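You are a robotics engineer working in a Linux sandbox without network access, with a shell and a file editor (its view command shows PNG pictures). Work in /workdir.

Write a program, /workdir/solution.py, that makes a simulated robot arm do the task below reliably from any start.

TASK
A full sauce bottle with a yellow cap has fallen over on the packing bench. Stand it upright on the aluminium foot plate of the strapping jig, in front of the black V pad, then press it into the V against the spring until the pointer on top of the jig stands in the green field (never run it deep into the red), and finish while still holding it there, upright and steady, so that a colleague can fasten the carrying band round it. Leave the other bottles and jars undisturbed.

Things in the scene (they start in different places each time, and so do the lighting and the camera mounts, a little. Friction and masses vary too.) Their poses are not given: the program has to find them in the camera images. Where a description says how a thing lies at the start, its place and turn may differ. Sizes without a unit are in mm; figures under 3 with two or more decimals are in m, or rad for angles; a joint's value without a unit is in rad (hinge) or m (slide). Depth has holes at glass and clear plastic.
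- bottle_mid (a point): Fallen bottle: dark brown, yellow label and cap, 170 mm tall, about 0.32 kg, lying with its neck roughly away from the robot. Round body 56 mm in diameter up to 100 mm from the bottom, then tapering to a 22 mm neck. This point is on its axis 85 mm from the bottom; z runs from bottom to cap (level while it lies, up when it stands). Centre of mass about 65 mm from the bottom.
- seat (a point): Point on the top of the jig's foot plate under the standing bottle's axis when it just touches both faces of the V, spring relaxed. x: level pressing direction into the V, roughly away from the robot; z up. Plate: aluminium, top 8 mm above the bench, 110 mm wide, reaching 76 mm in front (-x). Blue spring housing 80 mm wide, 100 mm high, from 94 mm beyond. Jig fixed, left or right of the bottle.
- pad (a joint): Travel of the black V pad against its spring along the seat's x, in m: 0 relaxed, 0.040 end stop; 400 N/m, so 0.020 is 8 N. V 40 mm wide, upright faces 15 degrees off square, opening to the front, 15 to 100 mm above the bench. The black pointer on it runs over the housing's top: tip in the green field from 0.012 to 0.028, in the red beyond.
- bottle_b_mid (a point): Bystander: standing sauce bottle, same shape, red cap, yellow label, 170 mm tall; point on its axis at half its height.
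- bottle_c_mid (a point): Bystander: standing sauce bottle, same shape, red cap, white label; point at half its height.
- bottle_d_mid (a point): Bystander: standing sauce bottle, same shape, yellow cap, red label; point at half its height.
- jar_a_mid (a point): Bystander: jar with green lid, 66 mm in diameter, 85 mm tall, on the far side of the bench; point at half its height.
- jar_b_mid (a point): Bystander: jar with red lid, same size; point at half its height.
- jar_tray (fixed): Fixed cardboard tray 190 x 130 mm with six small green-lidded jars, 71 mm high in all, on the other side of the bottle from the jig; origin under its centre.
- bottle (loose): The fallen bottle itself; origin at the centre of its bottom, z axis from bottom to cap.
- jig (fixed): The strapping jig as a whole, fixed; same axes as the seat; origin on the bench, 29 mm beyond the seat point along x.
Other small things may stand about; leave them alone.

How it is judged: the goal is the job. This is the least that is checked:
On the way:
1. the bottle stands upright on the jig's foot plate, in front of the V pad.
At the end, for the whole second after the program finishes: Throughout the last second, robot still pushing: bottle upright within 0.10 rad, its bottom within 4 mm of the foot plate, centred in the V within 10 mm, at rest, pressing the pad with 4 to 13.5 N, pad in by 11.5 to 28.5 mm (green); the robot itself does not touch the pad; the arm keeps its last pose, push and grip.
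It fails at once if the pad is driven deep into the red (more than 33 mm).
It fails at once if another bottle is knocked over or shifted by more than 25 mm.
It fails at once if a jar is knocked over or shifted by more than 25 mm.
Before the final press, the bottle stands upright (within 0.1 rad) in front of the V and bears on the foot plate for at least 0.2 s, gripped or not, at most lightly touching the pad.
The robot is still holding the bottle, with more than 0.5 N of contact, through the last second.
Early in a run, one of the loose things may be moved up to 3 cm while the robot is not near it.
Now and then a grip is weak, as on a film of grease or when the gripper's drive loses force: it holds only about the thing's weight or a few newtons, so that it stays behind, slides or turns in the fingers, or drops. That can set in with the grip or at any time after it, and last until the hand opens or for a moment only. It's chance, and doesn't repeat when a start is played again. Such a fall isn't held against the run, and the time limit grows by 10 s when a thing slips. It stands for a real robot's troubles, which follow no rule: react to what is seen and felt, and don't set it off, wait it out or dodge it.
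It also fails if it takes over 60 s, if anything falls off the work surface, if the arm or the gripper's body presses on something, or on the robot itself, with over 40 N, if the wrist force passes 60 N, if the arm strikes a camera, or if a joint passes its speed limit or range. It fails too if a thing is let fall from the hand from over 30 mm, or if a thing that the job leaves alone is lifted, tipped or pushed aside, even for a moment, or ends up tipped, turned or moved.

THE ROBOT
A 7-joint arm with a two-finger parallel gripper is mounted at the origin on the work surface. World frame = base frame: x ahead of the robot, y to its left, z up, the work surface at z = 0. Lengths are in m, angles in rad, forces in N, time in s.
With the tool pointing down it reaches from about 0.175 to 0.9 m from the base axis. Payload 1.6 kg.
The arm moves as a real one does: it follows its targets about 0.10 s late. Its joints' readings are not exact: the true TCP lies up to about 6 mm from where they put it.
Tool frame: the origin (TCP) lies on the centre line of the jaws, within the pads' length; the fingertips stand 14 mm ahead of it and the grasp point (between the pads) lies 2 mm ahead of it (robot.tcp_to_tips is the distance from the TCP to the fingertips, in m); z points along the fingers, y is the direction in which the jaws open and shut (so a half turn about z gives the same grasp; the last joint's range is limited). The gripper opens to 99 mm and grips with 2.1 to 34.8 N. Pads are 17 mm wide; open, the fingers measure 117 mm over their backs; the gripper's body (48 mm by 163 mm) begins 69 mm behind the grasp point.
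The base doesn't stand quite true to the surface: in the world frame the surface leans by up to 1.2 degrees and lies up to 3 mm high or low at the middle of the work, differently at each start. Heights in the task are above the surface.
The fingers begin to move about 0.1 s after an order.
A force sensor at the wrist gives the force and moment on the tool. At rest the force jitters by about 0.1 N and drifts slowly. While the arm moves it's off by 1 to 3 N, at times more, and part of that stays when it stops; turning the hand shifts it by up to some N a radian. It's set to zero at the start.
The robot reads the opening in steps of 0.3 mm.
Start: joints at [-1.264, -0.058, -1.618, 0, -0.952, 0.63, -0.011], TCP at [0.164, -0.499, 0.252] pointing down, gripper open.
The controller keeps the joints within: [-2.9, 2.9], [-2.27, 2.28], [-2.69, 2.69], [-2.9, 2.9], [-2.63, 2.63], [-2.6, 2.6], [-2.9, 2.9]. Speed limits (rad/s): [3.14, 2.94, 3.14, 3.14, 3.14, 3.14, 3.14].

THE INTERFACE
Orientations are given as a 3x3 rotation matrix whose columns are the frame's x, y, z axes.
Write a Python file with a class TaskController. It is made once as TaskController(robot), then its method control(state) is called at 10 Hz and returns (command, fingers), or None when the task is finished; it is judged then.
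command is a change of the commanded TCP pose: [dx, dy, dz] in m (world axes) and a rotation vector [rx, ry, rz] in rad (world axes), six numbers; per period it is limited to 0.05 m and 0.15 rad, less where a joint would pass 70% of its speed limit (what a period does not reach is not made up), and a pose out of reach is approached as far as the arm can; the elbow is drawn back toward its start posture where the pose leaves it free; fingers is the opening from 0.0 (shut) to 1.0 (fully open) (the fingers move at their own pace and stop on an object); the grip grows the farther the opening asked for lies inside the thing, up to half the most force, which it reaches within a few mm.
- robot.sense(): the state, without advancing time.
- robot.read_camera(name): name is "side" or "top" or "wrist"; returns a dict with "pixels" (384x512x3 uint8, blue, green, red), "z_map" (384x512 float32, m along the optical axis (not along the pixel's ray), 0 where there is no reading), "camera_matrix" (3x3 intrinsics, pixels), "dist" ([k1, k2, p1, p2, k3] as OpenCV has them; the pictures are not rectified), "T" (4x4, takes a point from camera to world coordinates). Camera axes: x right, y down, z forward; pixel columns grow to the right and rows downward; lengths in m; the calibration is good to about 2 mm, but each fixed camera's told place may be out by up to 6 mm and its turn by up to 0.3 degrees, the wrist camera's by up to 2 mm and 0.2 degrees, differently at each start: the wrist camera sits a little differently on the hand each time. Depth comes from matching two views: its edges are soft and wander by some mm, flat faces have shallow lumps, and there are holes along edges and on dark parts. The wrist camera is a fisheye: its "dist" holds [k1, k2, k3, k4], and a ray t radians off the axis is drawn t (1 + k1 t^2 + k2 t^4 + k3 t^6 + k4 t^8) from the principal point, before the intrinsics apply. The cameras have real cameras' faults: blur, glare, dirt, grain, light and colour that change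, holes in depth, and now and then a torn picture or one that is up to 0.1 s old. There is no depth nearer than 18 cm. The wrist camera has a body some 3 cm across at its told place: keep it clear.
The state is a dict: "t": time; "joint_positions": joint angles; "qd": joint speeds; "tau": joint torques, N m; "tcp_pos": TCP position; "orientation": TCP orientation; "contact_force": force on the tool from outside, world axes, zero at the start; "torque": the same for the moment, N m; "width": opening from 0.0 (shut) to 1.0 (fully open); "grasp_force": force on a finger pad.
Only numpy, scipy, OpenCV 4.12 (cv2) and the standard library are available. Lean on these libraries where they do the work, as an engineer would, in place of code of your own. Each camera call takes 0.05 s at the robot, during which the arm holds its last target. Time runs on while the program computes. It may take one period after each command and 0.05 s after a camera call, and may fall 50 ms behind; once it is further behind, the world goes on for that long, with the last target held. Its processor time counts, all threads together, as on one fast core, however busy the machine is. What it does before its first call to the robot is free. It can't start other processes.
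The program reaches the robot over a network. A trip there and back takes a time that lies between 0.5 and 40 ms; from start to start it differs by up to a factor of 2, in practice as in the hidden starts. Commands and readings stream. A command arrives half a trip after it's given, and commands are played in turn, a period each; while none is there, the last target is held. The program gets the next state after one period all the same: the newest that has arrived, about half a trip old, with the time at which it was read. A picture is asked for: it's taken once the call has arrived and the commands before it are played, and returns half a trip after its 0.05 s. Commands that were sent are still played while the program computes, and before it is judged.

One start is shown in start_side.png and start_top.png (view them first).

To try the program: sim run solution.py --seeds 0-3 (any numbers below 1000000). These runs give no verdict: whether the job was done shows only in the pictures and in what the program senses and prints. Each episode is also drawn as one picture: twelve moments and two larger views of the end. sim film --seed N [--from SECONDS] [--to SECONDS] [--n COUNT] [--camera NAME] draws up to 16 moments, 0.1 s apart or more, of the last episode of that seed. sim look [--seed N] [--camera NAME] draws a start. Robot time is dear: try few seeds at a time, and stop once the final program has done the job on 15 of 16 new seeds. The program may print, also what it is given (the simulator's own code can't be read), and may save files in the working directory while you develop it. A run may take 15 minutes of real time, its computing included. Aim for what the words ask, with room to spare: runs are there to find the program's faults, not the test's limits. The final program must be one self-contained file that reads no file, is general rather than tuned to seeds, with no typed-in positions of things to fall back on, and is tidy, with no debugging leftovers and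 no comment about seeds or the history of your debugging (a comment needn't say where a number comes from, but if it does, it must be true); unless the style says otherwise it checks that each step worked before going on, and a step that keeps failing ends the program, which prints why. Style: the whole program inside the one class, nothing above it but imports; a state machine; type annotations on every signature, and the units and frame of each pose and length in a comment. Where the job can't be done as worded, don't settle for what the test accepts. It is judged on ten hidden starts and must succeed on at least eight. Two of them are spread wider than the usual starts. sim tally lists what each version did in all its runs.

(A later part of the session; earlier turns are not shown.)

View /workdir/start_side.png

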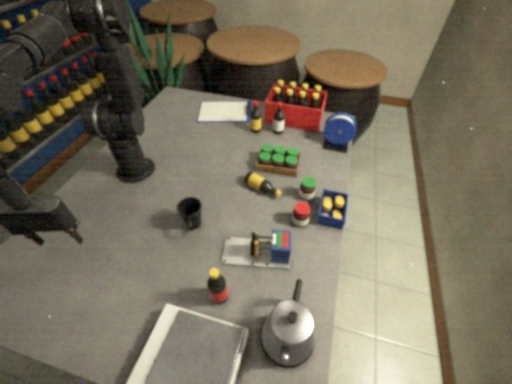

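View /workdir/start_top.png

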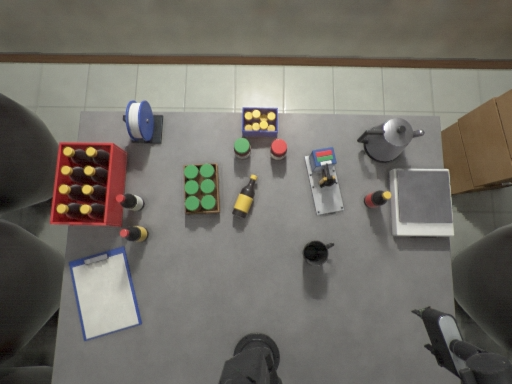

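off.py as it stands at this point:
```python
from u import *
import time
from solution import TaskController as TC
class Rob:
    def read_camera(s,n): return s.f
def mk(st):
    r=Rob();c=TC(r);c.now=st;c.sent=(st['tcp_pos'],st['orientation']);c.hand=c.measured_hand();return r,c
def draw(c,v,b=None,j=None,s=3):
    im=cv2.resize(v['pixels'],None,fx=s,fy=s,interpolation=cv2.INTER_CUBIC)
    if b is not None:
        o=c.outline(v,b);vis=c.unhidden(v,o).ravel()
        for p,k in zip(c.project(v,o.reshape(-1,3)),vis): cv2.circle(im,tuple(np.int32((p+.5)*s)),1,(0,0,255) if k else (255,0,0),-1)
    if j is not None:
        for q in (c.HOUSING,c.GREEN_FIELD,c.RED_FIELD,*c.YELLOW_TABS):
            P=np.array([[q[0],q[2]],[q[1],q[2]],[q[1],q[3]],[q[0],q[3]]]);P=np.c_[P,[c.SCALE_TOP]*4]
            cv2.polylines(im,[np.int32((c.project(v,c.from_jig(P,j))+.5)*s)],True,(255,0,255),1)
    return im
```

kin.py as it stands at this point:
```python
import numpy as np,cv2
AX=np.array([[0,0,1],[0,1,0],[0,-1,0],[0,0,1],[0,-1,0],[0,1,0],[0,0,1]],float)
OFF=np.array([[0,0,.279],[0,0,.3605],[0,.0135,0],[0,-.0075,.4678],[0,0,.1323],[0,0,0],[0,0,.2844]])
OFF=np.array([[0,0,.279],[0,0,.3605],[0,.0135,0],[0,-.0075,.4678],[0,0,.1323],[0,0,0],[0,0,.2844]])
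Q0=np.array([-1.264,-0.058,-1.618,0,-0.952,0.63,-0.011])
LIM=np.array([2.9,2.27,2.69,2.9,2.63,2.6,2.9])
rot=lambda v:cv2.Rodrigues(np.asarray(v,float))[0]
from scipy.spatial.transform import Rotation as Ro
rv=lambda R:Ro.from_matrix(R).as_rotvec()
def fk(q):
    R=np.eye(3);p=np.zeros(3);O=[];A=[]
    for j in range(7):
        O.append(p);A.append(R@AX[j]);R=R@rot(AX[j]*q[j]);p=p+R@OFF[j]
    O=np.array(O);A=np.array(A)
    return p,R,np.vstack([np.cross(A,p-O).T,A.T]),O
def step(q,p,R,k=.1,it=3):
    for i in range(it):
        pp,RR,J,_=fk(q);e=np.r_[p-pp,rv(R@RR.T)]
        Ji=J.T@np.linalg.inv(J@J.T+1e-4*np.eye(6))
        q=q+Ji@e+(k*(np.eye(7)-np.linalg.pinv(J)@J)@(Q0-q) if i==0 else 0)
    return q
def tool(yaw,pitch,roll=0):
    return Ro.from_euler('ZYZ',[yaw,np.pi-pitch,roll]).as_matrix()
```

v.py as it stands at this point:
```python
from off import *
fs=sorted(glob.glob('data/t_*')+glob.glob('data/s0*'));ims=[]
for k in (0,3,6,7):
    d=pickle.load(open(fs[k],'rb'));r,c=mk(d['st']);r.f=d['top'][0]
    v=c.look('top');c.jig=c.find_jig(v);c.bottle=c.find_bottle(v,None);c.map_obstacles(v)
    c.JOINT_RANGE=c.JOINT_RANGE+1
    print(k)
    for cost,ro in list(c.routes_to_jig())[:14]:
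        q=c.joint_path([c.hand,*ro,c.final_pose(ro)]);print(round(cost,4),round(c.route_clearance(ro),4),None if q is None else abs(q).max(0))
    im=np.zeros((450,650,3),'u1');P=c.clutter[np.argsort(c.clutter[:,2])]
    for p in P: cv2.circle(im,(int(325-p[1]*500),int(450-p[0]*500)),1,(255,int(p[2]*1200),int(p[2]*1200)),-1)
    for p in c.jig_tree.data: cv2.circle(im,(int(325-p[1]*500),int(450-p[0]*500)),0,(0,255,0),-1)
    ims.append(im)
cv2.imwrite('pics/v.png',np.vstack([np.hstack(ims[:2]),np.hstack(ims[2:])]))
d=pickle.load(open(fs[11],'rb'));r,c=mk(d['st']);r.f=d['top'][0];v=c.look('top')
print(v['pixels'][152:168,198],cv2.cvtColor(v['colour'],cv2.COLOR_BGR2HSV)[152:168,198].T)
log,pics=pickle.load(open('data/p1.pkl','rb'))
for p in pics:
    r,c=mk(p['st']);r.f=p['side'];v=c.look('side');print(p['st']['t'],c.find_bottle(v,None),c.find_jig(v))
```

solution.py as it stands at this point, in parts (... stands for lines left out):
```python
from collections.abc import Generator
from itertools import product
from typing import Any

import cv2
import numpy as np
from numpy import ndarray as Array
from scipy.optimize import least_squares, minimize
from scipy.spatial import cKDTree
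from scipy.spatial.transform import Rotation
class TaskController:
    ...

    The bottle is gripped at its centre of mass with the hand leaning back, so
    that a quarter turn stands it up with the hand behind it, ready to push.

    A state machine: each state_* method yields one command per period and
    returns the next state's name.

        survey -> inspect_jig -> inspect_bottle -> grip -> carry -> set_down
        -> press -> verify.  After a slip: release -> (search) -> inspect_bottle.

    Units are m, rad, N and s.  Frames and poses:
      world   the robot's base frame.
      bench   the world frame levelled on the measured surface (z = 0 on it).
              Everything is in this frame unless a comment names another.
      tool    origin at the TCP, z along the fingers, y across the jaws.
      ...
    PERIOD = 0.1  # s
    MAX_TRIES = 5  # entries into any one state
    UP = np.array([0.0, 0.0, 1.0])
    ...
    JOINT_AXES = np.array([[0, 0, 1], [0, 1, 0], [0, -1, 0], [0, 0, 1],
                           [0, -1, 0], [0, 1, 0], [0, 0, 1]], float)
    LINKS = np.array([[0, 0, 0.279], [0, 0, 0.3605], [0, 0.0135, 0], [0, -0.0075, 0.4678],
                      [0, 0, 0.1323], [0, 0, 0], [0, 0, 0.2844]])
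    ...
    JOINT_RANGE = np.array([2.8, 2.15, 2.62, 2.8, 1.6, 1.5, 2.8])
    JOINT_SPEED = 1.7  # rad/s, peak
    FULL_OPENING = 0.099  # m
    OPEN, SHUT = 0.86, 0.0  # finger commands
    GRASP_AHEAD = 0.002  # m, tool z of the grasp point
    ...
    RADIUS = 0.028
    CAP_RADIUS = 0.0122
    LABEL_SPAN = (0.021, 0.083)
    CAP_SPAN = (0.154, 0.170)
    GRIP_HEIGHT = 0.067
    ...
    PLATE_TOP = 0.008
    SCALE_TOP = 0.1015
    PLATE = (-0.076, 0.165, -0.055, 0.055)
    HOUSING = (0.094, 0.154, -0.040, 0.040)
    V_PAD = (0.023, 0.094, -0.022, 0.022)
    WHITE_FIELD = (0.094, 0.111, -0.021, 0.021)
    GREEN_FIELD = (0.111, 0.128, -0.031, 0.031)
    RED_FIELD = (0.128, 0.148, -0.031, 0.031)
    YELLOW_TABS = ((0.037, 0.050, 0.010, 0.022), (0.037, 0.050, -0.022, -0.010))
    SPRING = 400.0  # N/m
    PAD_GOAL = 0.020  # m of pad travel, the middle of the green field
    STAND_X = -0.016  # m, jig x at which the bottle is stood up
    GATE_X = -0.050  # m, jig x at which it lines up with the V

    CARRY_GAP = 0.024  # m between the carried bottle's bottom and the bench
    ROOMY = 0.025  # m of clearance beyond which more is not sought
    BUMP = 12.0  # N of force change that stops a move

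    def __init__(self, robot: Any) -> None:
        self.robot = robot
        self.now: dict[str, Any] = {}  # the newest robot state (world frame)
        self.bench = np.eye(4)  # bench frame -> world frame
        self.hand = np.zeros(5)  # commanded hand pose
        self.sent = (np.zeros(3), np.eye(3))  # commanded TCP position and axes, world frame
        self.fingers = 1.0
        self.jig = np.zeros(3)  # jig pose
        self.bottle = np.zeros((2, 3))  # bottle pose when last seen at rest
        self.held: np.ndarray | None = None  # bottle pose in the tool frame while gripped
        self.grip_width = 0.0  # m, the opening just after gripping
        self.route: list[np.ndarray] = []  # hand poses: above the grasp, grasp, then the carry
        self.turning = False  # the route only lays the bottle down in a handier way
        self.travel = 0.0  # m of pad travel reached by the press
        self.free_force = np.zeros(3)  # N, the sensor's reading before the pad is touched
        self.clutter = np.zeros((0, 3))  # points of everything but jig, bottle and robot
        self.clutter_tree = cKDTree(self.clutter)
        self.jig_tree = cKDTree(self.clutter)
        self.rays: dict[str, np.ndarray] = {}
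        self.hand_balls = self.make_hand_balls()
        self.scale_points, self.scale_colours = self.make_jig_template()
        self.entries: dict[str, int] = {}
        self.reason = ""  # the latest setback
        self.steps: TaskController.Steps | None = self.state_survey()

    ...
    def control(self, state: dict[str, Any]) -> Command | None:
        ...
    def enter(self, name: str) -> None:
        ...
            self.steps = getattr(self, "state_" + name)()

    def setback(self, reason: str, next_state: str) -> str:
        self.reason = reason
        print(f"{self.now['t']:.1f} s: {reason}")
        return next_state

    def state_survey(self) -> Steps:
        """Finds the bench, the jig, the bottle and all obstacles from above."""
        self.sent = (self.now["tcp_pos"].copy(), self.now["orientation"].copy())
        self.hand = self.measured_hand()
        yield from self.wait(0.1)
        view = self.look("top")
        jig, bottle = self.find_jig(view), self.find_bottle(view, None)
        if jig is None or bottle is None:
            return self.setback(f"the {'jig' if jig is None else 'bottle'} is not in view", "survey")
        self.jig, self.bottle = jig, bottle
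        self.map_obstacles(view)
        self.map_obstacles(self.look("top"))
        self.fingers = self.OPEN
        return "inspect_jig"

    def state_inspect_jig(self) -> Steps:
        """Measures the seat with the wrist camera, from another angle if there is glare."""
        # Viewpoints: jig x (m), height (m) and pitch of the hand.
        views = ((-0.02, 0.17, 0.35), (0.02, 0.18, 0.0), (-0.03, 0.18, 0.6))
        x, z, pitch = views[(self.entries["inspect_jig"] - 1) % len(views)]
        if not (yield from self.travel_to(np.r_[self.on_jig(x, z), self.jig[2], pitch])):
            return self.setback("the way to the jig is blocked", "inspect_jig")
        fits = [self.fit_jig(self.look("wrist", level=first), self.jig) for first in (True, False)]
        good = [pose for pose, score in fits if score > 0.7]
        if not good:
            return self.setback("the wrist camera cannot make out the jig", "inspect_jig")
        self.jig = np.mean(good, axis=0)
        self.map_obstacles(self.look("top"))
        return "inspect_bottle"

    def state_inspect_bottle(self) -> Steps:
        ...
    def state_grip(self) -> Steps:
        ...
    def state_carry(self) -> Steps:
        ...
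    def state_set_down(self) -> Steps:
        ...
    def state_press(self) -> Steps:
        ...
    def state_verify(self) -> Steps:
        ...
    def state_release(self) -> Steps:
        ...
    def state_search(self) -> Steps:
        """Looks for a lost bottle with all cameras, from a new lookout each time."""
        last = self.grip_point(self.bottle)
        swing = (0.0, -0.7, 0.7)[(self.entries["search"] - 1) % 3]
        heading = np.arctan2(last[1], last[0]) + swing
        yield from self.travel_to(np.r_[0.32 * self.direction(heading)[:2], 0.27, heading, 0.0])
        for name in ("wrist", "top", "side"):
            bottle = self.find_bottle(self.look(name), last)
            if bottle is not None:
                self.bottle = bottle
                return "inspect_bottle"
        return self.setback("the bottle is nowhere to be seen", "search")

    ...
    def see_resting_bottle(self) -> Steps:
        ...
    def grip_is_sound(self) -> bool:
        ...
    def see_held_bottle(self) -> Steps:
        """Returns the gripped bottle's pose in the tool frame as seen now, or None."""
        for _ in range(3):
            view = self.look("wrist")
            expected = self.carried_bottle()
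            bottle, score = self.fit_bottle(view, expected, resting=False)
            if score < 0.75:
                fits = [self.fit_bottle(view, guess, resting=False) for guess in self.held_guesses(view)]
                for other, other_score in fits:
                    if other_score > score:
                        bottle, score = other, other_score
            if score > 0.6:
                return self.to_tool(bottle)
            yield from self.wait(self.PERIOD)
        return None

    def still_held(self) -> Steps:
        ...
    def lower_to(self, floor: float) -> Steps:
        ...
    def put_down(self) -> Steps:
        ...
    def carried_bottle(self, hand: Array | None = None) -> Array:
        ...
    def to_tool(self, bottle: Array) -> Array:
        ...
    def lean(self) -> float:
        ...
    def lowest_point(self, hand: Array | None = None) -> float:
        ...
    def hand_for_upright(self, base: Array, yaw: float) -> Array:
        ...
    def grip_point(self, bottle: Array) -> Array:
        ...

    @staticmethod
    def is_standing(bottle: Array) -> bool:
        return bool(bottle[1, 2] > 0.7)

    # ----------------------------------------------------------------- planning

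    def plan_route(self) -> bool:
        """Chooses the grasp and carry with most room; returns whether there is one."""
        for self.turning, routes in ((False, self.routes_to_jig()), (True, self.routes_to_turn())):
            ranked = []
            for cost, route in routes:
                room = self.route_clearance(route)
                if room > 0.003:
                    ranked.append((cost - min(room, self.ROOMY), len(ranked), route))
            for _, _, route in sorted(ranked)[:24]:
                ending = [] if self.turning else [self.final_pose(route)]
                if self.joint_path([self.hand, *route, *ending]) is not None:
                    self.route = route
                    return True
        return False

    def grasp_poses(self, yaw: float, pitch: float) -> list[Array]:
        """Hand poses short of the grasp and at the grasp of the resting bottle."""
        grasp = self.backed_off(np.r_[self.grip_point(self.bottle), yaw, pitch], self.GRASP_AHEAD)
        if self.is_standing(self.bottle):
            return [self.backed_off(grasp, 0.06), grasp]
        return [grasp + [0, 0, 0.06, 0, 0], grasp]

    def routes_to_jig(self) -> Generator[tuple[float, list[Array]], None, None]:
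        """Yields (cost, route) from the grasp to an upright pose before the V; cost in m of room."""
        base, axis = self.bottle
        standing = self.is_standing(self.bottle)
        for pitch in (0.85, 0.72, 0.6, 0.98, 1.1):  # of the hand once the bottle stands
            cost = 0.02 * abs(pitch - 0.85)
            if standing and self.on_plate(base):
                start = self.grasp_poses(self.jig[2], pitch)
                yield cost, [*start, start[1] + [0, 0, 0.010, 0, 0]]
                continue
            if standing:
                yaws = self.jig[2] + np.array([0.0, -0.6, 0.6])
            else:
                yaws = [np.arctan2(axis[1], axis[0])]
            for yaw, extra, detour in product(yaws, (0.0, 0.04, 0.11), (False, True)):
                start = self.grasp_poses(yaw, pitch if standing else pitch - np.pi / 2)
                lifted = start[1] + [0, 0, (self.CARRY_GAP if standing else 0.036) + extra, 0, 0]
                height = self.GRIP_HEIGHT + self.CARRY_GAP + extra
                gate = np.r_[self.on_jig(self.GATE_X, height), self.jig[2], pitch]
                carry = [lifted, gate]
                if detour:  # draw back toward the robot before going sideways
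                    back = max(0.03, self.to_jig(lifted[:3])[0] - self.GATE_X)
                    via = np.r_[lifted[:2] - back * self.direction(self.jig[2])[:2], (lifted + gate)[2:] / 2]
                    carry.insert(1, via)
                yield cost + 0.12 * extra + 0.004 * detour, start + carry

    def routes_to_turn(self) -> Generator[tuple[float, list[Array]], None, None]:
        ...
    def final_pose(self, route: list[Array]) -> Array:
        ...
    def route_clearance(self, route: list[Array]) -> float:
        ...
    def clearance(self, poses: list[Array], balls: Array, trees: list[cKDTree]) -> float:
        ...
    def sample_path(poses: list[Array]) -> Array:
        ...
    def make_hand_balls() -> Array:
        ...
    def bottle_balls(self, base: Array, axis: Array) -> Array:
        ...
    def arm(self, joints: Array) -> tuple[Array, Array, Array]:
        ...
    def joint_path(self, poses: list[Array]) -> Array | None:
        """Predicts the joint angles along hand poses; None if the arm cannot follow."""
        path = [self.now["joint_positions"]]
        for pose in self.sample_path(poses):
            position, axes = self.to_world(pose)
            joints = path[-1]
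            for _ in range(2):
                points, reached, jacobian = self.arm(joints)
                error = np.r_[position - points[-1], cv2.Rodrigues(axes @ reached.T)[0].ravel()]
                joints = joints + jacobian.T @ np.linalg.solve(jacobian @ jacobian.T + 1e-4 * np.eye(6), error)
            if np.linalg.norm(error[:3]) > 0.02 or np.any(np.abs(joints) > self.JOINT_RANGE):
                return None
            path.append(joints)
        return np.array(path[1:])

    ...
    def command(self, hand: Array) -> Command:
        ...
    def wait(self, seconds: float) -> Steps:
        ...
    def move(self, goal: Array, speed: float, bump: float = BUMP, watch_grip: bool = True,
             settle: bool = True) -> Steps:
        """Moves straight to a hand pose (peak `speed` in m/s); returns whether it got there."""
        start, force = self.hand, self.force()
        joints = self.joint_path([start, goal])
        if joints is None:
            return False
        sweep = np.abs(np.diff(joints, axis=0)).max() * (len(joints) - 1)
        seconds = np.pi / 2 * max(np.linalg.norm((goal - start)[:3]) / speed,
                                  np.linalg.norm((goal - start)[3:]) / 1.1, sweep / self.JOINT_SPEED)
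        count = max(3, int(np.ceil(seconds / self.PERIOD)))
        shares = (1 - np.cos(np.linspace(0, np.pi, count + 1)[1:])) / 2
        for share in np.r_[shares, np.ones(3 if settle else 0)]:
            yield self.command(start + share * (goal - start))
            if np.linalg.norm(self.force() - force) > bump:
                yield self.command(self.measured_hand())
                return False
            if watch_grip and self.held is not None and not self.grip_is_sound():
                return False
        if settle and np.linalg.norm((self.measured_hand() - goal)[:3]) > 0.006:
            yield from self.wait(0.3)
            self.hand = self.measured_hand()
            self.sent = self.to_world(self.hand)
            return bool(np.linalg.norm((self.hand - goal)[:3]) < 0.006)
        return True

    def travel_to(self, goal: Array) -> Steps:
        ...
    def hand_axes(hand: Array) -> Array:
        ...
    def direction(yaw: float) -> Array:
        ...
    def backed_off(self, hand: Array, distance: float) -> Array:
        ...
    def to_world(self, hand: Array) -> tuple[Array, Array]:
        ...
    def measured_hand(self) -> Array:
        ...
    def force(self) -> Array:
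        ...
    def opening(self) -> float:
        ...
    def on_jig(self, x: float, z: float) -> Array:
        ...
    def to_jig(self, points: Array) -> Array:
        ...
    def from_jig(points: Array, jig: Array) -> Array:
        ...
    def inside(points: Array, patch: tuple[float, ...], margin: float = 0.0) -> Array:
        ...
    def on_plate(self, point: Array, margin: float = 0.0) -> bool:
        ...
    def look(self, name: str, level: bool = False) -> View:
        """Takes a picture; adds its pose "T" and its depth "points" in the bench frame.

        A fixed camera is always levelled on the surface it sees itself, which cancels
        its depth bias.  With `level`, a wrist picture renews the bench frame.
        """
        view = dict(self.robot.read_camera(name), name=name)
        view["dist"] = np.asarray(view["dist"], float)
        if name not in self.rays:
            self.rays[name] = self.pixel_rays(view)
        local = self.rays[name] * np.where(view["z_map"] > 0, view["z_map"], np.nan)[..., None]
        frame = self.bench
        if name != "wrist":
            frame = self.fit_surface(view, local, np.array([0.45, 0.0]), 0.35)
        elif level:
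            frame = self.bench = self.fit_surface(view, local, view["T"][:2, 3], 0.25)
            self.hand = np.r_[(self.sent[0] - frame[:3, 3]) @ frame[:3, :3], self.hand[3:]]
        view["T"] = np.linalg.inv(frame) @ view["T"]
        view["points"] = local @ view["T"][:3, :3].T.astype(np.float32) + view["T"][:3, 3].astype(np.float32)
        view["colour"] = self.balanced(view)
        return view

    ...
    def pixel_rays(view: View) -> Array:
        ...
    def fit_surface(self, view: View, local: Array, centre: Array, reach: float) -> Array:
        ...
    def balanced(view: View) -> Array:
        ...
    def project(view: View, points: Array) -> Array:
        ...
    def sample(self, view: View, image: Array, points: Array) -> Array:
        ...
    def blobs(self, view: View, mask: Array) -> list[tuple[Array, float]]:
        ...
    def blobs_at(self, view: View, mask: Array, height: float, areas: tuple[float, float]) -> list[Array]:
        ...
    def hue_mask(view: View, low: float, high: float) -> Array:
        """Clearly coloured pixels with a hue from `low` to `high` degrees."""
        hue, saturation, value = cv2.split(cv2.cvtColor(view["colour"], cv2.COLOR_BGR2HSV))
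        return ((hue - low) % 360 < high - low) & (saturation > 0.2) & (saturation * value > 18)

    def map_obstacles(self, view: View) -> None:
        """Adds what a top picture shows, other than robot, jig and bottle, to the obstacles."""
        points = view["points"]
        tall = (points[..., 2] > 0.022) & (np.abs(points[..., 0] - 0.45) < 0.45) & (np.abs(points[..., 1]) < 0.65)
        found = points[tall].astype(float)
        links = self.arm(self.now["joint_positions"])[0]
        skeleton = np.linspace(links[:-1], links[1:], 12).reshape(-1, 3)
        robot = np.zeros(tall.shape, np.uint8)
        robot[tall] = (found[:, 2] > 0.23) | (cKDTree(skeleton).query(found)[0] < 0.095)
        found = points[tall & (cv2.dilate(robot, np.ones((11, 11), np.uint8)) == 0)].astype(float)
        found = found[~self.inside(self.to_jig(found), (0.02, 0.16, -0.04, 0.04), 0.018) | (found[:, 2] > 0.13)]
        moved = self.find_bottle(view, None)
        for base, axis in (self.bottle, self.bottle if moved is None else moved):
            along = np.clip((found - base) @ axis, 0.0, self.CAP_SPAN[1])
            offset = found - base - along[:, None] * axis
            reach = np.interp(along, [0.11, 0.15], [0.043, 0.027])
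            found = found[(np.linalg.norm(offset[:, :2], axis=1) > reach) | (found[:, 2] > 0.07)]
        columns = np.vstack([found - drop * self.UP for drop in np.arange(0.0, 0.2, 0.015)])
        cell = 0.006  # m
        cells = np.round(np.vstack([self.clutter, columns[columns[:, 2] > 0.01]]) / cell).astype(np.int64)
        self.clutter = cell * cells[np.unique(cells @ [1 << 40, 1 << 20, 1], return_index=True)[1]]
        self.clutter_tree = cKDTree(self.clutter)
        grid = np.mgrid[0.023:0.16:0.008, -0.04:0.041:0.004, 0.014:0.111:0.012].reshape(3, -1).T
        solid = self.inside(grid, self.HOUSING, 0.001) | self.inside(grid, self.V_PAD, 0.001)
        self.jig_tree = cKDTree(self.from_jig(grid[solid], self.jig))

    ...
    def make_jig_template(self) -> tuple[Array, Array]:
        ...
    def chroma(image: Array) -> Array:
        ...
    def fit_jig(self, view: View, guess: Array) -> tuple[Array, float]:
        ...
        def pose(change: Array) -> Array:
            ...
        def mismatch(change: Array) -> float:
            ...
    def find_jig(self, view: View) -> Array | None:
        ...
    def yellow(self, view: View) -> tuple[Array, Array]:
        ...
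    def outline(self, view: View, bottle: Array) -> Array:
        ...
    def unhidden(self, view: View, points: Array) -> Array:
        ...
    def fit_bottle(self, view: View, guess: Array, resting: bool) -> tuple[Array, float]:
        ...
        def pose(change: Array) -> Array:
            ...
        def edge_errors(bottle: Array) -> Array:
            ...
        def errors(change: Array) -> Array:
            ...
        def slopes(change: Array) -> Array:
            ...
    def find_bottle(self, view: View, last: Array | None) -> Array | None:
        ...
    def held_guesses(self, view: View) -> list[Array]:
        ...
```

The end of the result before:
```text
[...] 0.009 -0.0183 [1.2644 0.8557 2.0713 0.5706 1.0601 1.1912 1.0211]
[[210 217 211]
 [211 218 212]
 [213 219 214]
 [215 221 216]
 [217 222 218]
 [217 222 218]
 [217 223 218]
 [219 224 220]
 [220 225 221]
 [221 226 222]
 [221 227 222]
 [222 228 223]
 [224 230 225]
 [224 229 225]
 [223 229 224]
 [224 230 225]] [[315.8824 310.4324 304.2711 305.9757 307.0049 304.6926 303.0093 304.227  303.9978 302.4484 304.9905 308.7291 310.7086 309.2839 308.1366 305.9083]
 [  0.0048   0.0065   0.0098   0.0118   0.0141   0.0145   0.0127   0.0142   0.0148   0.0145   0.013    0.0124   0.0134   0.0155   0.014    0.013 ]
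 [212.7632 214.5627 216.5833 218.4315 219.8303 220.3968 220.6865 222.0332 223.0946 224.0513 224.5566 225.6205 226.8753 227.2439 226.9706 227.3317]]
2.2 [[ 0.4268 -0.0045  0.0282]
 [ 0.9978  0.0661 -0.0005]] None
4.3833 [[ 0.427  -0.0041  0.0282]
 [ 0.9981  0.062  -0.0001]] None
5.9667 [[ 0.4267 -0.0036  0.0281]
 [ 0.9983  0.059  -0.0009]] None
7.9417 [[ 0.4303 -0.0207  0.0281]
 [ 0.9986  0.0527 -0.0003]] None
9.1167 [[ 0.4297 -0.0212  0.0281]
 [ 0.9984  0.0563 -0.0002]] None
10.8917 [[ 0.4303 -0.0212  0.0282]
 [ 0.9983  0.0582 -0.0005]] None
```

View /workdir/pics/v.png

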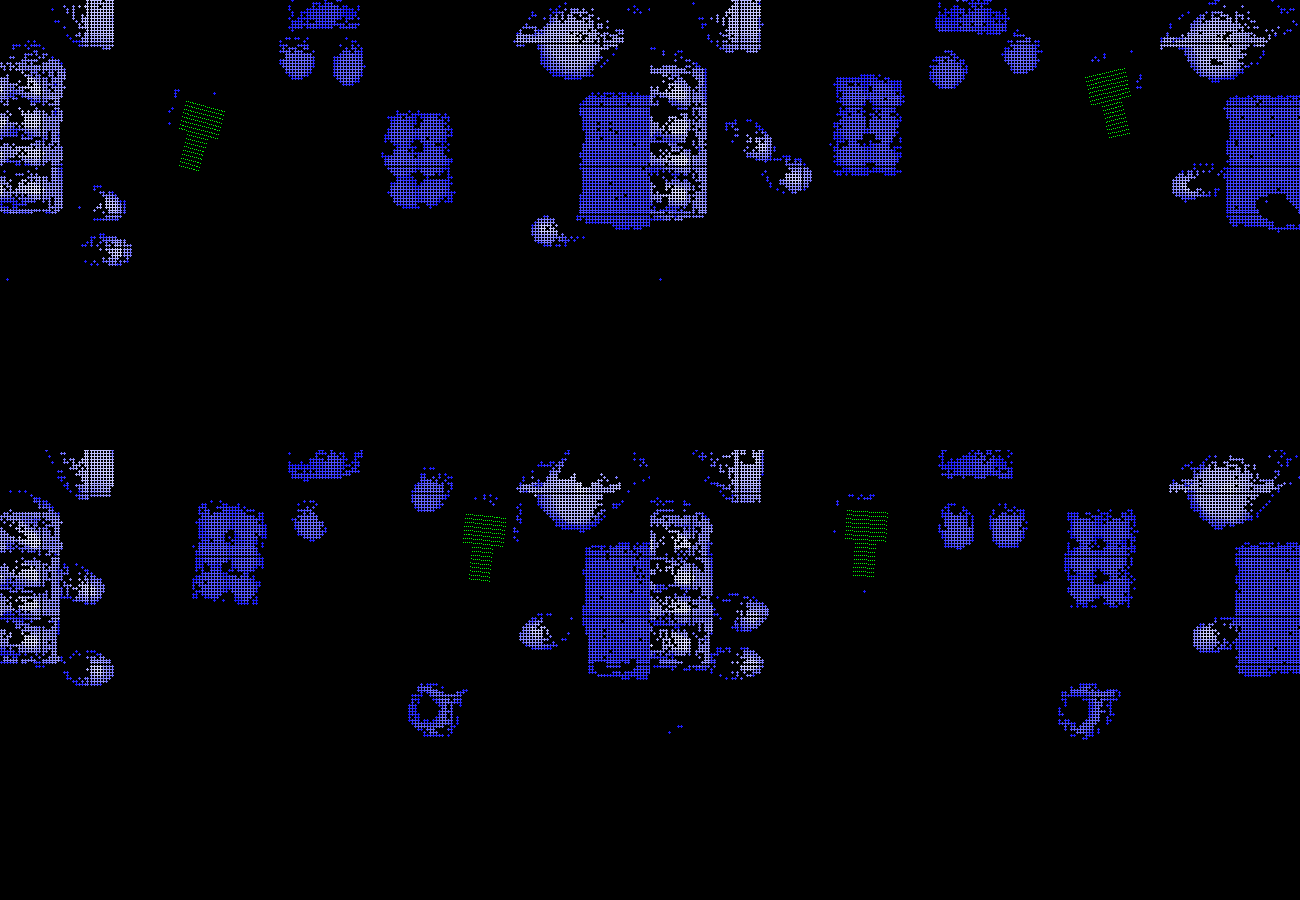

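```bash
cd /workdir; export OMP_NUM_THREADS=1 OPENBLAS_NUM_THREADS=1; cat > v.py <<'E'
from off import *
import kin
fs=sorted(glob.glob('data/t_*')+glob.glob('data/s0*'));ims=[]
for k in (6,):
    d=pickle.load(open(fs[k],'rb'));r,c=mk(d['st']);r.f=d['top'][0]
    v=c.look('top');c.jig=c.find_jig(v);c.bottle=c.find_bottle(v,None)
    cost,ro=next(c.routes_to_jig());q=kin.Q0
    for h in c.sample_path([c.hand,*ro,c.final_pose(ro)]):
        p,R=c.to_world(h);q=kin.step(q,p,R,0,2);print(h,q,np.linalg.svd(kin.fk(q)[2])[1][-1].round(3),np.linalg.norm(kin.fk(q)[0]-p).round(4))
d=pickle.load(open(fs[11],'rb'));r,c=mk(d['st']);r.f=d['top'][0];v=c.look('top')
print(cv2.cvtColor(v['colour'],cv2.COLOR_BGR2HSV)[146:166,218].T)
E
python3 v.py | tail -36
```

```text
[ 0.4714 -0.2074  0.1477 -0.6433 -0.4634] [-0.4817  0.3631 -1.4063  0.0745 -0.9622  0.8675  0.164 ] 0.236 0.0
[ 0.4885 -0.1912  0.1419 -0.6095 -0.4892] [-0.4434  0.4113 -1.364   0.0809 -0.9547  0.8942  0.1691] 0.232 0.0
[ 0.5055 -0.175   0.1361 -0.5756 -0.5149] [-0.4062  0.4617 -1.3177  0.087  -0.9466  0.9233  0.1734] 0.227 0.0
[ 0.5226 -0.1589  0.1302 -0.5417 -0.5407] [-0.3701  0.5142 -1.2674  0.0928 -0.9378  0.955   0.177 ] 0.222 0.0
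[ 0.5397 -0.1427  0.1244 -0.5079 -0.5664] [-0.335   0.5689 -1.2128  0.0983 -0.9283  0.9896  0.1798] 0.217 0.0
[ 0.5568 -0.1265  0.1186 -0.474  -0.5921] [-0.301   0.6258 -1.1537  0.1034 -0.918   1.0275  0.182 ] 0.21 0.0
[ 0.5738 -0.1103  0.1128 -0.4401 -0.6179] [-0.2679  0.685  -1.0899  0.1082 -0.9065  1.0689  0.1836] 0.203 0.0
[ 0.5909 -0.0941  0.107  -0.4063 -0.6436] [-0.2359  0.7469 -1.0209  0.1125 -0.8936  1.1144  0.1846] 0.194 0.0
[ 0.608  -0.078   0.1011 -0.3724 -0.6693] [-0.2048  0.8117 -0.9461  0.1165 -0.8789  1.1646  0.1851] 0.185 0.0
[ 0.6251 -0.0618  0.0953 -0.3385 -0.6951] [-0.1747  0.8799 -0.8649  0.1201 -0.8617  1.2204  0.1853] 0.174 0.0
[ 0.6421 -0.0456  0.0895 -0.3047 -0.7208] [-0.1455  0.9523 -0.7762  0.1233 -0.8411  1.283   0.1851] 0.162 0.0
[ 0.6421 -0.0456  0.0695 -0.3047 -0.7208] [-0.1451  0.972  -0.7846  0.1215 -0.8291  1.2671  0.1815] 0.162 0.0
[ 0.6421 -0.0456  0.0495 -0.3047 -0.7208] [-0.1447  0.9932 -0.7909  0.1199 -0.8164  1.2524  0.1781] 0.163 0.0
[ 0.6421 -0.0456  0.0295 -0.3047 -0.7208] [-0.1444  1.0158 -0.7951  0.1185 -0.8032  1.239   0.1749] 0.163 0.0
[ 0.6421 -0.0456  0.0475 -0.3047 -0.7208] [-0.1447  0.9954 -0.7915  0.1198 -0.8151  1.251   0.1778] 0.163 0.0
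[ 0.6421 -0.0456  0.0655 -0.3047 -0.7208] [-0.145   0.9762 -0.7861  0.1212 -0.8266  1.2641  0.1808] 0.162 0.0
[ 0.6354 -0.0688  0.0678 -0.2867 -0.578 ] [-0.1595  0.8412 -0.9418  0.0742 -0.8331  1.0988  0.133 ] 0.182 0.0
[ 0.6286 -0.092   0.0701 -0.2688 -0.4352] [-0.1779  0.7098 -1.0955  0.0391 -0.8274  0.9424  0.0902] 0.2 0.0
[ 0.6218 -0.1151  0.0725 -0.2509 -0.2924] [-0.2012  0.5823 -1.2461  0.0143 -0.8122  0.793   0.0481] 0.216 0.0
[ 0.615  -0.1383  0.0748 -0.233  -0.1496] [-0.2309  0.4596 -1.3927  0.0003 -0.7893  0.6496  0.002 ] 0.229 0.0
[ 0.6082 -0.1615  0.0771 -0.2151 -0.0068] [-0.2688  0.3431 -1.5343 -0.0004 -0.7597  0.5113 -0.0537] 0.24 0.0
[ 0.6014 -0.1847  0.0794 -0.1971  0.136 ] [-0.3173  0.2346 -1.6695  0.0182 -0.7244  0.378  -0.1273] 0.248 0.0
[ 0.5947 -0.2078  0.0817 -0.1792  0.2788] [-0.3796  0.1371 -1.7966  0.0681 -0.6844  0.251  -0.2333] 0.252 0.0
[ 0.5879 -0.231   0.084  -0.1613  0.4216] [-0.4601  0.0549 -1.9136  0.1731 -0.6415  0.1336 -0.3981] 0.213 0.0002
[ 0.5811 -0.2542  0.0864 -0.1434  0.5644] [-0.5648 -0.0063 -2.0202  0.3777 -0.5997  0.0372 -0.6706] 0.165 0.0006
[ 0.5743 -0.2774  0.0887 -0.1255  0.7072] [-0.6952 -0.0398 -2.1219  0.7312 -0.5629 -0.0081 -1.1039] 0.135 0.0013
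[ 0.5675 -0.3006  0.091  -0.1076  0.85  ] [-0.8259 -0.0364 -2.2152  1.1559 -0.5391  0.032  -1.6113] 0.13 0.0006
[ 0.5907 -0.3031  0.0857 -0.1076  0.85  ] [-0.7888  0.0294 -2.1644  1.179  -0.5166  0.0209 -1.6139] 0.125 0.0
[ 0.6139 -0.3056  0.0803 -0.1076  0.85  ] [-0.7554  0.0918 -2.1126  1.1982 -0.4968  0.0116 -1.6133] 0.12 0.0
[ 0.6371 -0.3081  0.075  -0.1076  0.85  ] [-0.7245  0.1527 -2.0588  1.2125 -0.4789  0.0038 -1.6087] 0.116 0.0
[[353.7288 356.5952   0.5303  22.6226 105.8154 130.0409 134.6234 139.1355 148.9765 219.3085 301.292  297.4574 277.6353 262.7281 256.2309 254.0867 252.3665 246.6119
  240.5401 245.7353]
 [  0.3274   0.3261   0.2618   0.1562   0.1252   0.1942   0.2148   0.1784   0.0897   0.0162   0.0227   0.0281   0.0342   0.0412   0.0426   0.0413   0.0402   0.0375
    0.0387   0.0416]
 [230.1027 229.3453 215.7923 194.4329 203.3301 214.5054 213.7623 207.8245 212.3356 242.535  251.8898 243.3743 208.1173 180.2754 174.0438 175.6965 175.6833 167.3697
  161.1249 159.6891]]
```

```bash
cd /workdir; export OMP_NUM_THREADS=1 OPENBLAS_NUM_THREADS=1; cat > ed.py <<'E'
def rep(*pairs):
    s=open('solution.py').read()
    for a,b in pairs:
        assert s.count(a)==1,(s.count(a),a)
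        s=s.replace(a,b)
    open('solution.py','w').write(s)
def between(a,b,new):
    s=open('solution.py').read();i=s.index(a);j=s.index(b,i)
    open('solution.py','w').write(s[:i]+new+s[j:])
E
python3 - <<'E'
from ed import *
between('    def state_survey','    def state_inspect_jig','''    def state_survey(self) -> Steps:
        """Finds the jig, the bottle and all obstacles from above; the wrist camera helps if need be."""
        if not self.sent:
            self.sent = (self.now["tcp_pos"].copy(), self.now["orientation"].copy())
            self.hand = self.measured_hand()
        top = self.look("top")
        jig, bottle = self.find_jig(top), self.find_bottle(top, None)
        if jig is None or bottle is None:
            yield from self.move(self.lookout(0.0, self.entries["survey"]), speed=0.4)
            view = self.look("wrist", level=True)
            jig = self.find_jig(view) if jig is None else jig
            bottle = self.find_bottle(view, None) if bottle is None else bottle
        if jig is None or bottle is None:
            return self.setback(f"the {'jig' if jig is None else 'bottle'} is not in view", "survey")
        self.jig, self.bottle = jig, bottle
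        self.map_obstacles(top)
        self.fingers = self.OPEN
        return "inspect_jig"

''')
between('    def plan_route','    def grasp_poses','''    def plan_route(self) -> bool:
        """Chooses the grasp and carry with most room; returns whether there is one."""
        for turning, routes in ((False, self.routes_to_jig()), (True, self.routes_to_turn())):
            self.turning, self.route, best = turning, [], np.inf
            for cost, route in sorted(routes, key=itemgetter(0)):
                if cost - self.ROOMY >= best:
                    break
                room = min(self.route_clearance(route), self.ROOMY)
                ending = [] if turning else [self.final_pose(route)]
                if room > 0.003 and cost - room < best:
                    if self.joint_path([self.hand, *route, *ending]) is not None:
                        self.route, best = route, cost - room
            if self.route:
                return True
        return False

    def lookout(self, heading: float, attempt: int) -> Array:
        """A high hand pose that overlooks the bench at `heading`, or to either side on later attempts."""
        heading += (0.0, -0.6, 0.6)[(attempt - 1) % 3]
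        return np.r_[0.34 * self.direction(heading)[:2], 0.27, heading, 0.0]

''')
rep(('from typing','from operator import itemgetter\nfrom typing'),
('''        self.sent = (np.zeros(3), np.eye(3))  #''','''        self.sent: tuple[Array, ...] = ()  #'''),
('self.entries: dict[str, int] = {}','self.entries = {"survey": 1}'),
('''        swing = (0.0, -0.7, 0.7)[(self.entries["search"] - 1) % 3]
        heading = np.arctan2(last[1], last[0]) + swing
        yield from self.travel_to(np.r_[0.32 * self.direction(heading)[:2], 0.27, heading, 0.0])
''','''        yield from self.travel_to(self.lookout(np.arctan2(last[1], last[0]), self.entries["search"]))
'''),
('for yaw, extra, detour in product(yaws, (0.0, 0.04, 0.11), (False, True)):','for yaw, extra, wide, detour in product(yaws, (0.0, 0.04, 0.11), (0.0, 0.035), (False, True)):'),
('self.on_jig(self.GATE_X, height)','self.on_jig(self.GATE_X - wide, height)'),
('[0] - self.GATE_X)','[0] - self.GATE_X + wide)'),
('yield cost + 0.12 * extra + 0.004 * detour','yield cost + 0.16 * extra + 0.06 * wide + 0.004 * detour'),
('ROOMY = 0.025','ROOMY = 0.020'),
('for _ in range(2):\n                points','for _ in range(3):\n                points'),
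('np.linalg.norm(error[:3]) > 0.02','np.linalg.norm(error[:3]) > 0.005'),
('''        sweep = np.abs(np.diff(joints, axis=0)).max() * (len(joints) - 1)
        seconds = np.pi / 2 * max(np.linalg.norm((goal - start)[:3]) / speed,
                                  np.linalg.norm((goal - start)[3:]) / 1.1, sweep / self.JOINT_SPEED)
        count = max(3, int(np.ceil(seconds / self.PERIOD)))
        shares = (1 - np.cos(np.linspace(0, np.pi, count + 1)[1:])) / 2
''','''        # The time each stretch needs at peak speed, then a soft start and stop over the whole.
        even = max(np.linalg.norm((goal - start)[:3]) / speed, np.linalg.norm((goal - start)[3:]) / 1.1, 0.1)
        needs = np.maximum(np.abs(np.diff(joints, axis=0)).max(axis=1) / self.JOINT_SPEED, even / (len(joints) - 1))
        clock = np.r_[0.0, np.cumsum(needs)]
        count = int(np.ceil(np.pi / 2 * clock[-1] / self.PERIOD))
        eased = (1 - np.cos(np.linspace(0, np.pi, count + 1)[1:])) / 2
        shares = np.interp(eased * clock[-1], clock, np.linspace(0, 1, len(clock)))
'''),
('view = dict(self.robot.read_camera(name), name=name)','view = dict(self.robot.read_camera(name), name=name, joints=self.now["joint_positions"])'),
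('links = self.arm(self.now["joint_positions"])[0]','links = self.arm(view["joints"])[0]'),
('(saturation > 0.2)','(saturation > 0.12)'),
('''        found = points[tall].astype(float)
''','''        tall &= cv2.blur(tall.astype(np.float32), (3, 3)) > 0.3
        found = points[tall].astype(float)
'''),
('''found[~self.inside(self.to_jig(found), (0.02, 0.16, -0.04, 0.04), 0.018) | (found[:, 2] > 0.13)]''','''found[~self.inside(self.to_jig(found), self.PLATE, 0.005) | (found[:, 2] > 0.13)]'''),
)
E
cat > v.py <<'E'
from off import *
for fn in sorted(glob.glob('data/t_*')+glob.glob('data/s0*')):
    d=pickle.load(open(fn,'rb'));r,c=mk(d['st']);r.f=d['top'][0]
    v=c.look('top');j=c.find_jig(v);b=c.find_bottle(v,None)
    print(j,round(c.fit_jig(v,j)[1],2),round(c.fit_bottle(v,b,True)[1],2),end=' ')
    c.jig,c.bottle=j,b;c.map_obstacles(v);t5=time.time()
    ok=c.plan_route();t6=time.time()
    print(ok,c.turning,len(c.route),c.route[-1] if ok else 0,round(c.route_clearance(c.route),4) if ok else 0,round(t6-t5,2))
E
python3 v.py
cat > dbg.txt <<'E'


import pickle, os, time
Base = TaskController
FAULT = None
class TaskController(Base):
    def __init__(s, robot):
        super().__init__(robot)
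        np.set_printoptions(precision=4, suppress=True, linewidth=160)
        s.dir = '/workdir/runs/%d_%d' % (time.time_ns() // 10**6 % 10**8, int(np.random.default_rng().integers(1000)))
        os.makedirs(s.dir); print(s.dir); s.k = 0; s.name = 'survey'; s.f = open(s.dir + '/log.pkl', 'ab'); s.t0 = 0; s.fault_left = None
    def enter(s, name):
        s.name = name; s.t0 = s.now['t']
        if name == 'carry': print('   route', len(s.route), s.route[-1], 'room %.4f' % min(s.route_clearance(s.route), 1), 'w %.4f gf %.1f' % (s.grip_width, s.now['grasp_force']), 'bottle', s.bottle.ravel())
        if name == 'inspect_bottle': print('   jig', s.jig)
        if name in ('done', 'verify'): print('   base', s.to_jig(s.carried_bottle()[0]), 'dF', s.force() - s.free_force, 'q', s.now['joint_positions'])
        print('[%.1f %s]' % (s.now['t'], name), end=' ')
        if name == 'done':
            for c in ('top', 'side', 'wrist'): s.look(c)
        super().enter(name)
    def look(s, name, level=False):
        v = super().look(name, level); s.k += 1
        pickle.dump(dict(v={k: v[k] for k in ('pixels', 'z_map', 'camera_matrix', 'dist')}, T=v['T'], name=name, state=s.name, now=s.now, bench=s.bench, hand=s.hand, jig=s.jig, bottle=s.bottle, held=s.held),
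                    open('%s/%02d_%s_%s.pkl' % (s.dir, s.k, s.name, name), 'wb'))
        return v
    def fit_jig(s, v, g):
        r = super().fit_jig(v, g); print('   fitjig', v['name'], r[0], '%.2f' % r[1]); return r
    def see_held_bottle(s):
        r = yield from super().see_held_bottle()
        print('   held', None if r is None else (s.grip_point(r) - s.grip_point(s.held), r[1] - s.held[1]))
        return r
    def control(s, st):
        c = super().control(st)
        pickle.dump((st, s.name, s.hand, s.bench, s.jig), s.f); s.f.flush()
        if FAULT and c is not None:
            if s.fault_left is None and s.name == FAULT[0] and st['t'] - s.t0 > FAULT[1]: s.fault_left = FAULT[2]; print('FAULT', st['t'])
            if s.fault_left: s.fault_left -= 1; c = (c[0], max(c[1], FAULT[3]))
        return c
E
cat > mk.sh <<'E'
cat solution.py dbg.txt | sed "s/^FAULT = None/FAULT = ${1:-None}/" > dev.py
E
mkdir -p runs; sh mk.sh; sim run dev.py --seeds 0
```

```text
[ 0.541   0.2775 -0.2591] 0.92 0.99 True False 4 [ 0.4927  0.2903  0.091  -0.2591  0.72  ] inf 0.36
[ 0.6021 -0.3326  0.0465] 0.91 0.99 True False 4 [ 0.5521 -0.3349  0.091   0.0465  0.85  ] inf 0.16
[ 0.6188  0.2676 -0.2104] 0.92 1.0 True False 4 [ 0.5699  0.278   0.091  -0.2104  1.1   ] inf 0.35
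[ 0.6067 -0.2941  0.2291] 0.91 1.0 True False 4 [ 0.558  -0.3054  0.091   0.2291  0.6   ] 0.0154 0.7
[ 0.6172  0.1667 -0.2099] 0.9 0.99 True False 4 [ 0.5683  0.1771  0.091  -0.2099  0.85  ] inf 0.17
[ 0.535  -0.2383 -0.1314] 0.91 1.0 True False 4 [ 0.4854 -0.2318  0.091  -0.1314  0.85  ] inf 0.19
[ 0.6172 -0.3059 -0.1076] 0.9 1.0 True False 4 [ 0.5675 -0.3006  0.091  -0.1076  1.1   ] 0.0104 0.66
[ 0.6255  0.2245 -0.0612] 0.9 1.0 True False 4 [ 0.5756  0.2276  0.091  -0.0612  0.85  ] inf 0.17
[0.5608 0.1717 0.1401] 0.9 1.0 True False 4 [0.5113 0.1647 0.091  0.1401 0.85  ] inf 0.16
[ 0.6524 -0.2383  0.1314] 0.91 0.99 True False 4 [ 0.6028 -0.2449  0.091   0.1314  0.85  ] inf 0.09
[ 0.641   0.2516 -0.1814] 0.92 1.0 True False 4 [ 0.5918  0.2606  0.091  -0.1814  1.1   ] 0.0147 0.27
[ 0.624   0.2016 -0.2372] 0.91 1.0 True False 4 [ 0.5754  0.2133  0.091  -0.2372  1.1   ] 0.0151 0.27
seed 0: ran (22.87 s, 0.51 s of it while the program computed)
  peaks (forces smoothed over 0.04 s; joint_speed as a share of its limit): {'wrist_N': 1.01, 'joint_speed': 0.49}
  printed:
    /workdir/runs/18137995_5
       fitjig top [ 0.541   0.2775 -0.2591] 0.92
    [0.0 inspect_jig]    fitjig wrist [ 0.5402  0.2746 -0.2336] 0.93
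       fitjig wrist [ 0.5404  0.2753 -0.2392] 0.96
       jig [ 0.5403  0.275  -0.2364]
    [3.8 inspect_bottle] [5.6 grip] 7.3 s: the bottle is not under the hand
       jig [ 0.5403  0.275  -0.2364]
    [7.3 inspect_bottle] [9.1 grip] 10.9 s: the bottle is not under the hand
       jig [ 0.5403  0.275  -0.2364]
    [10.9 inspect_bottle] [12.7 grip] 14.4 s: the bottle is not under the hand
       jig [ 0.5403  0.275  -0.2364]
    [14.4 inspect_bottle] [16.2 grip] 18.0 s: the bottle is not under the hand
       jig [ 0.5403  0.275  -0.2364]
    [18.0 inspect_bottle] [19.8 grip] 21.5 s: the bottle is not under the hand
       jig [ 0.5403  0.275  -0.2364]
    [21.5 inspect_bottle] Giving up: the bottle is not under the hand.
seed 0 drawn, picture: /workdir/pics/film_15_0.png
1 run
```

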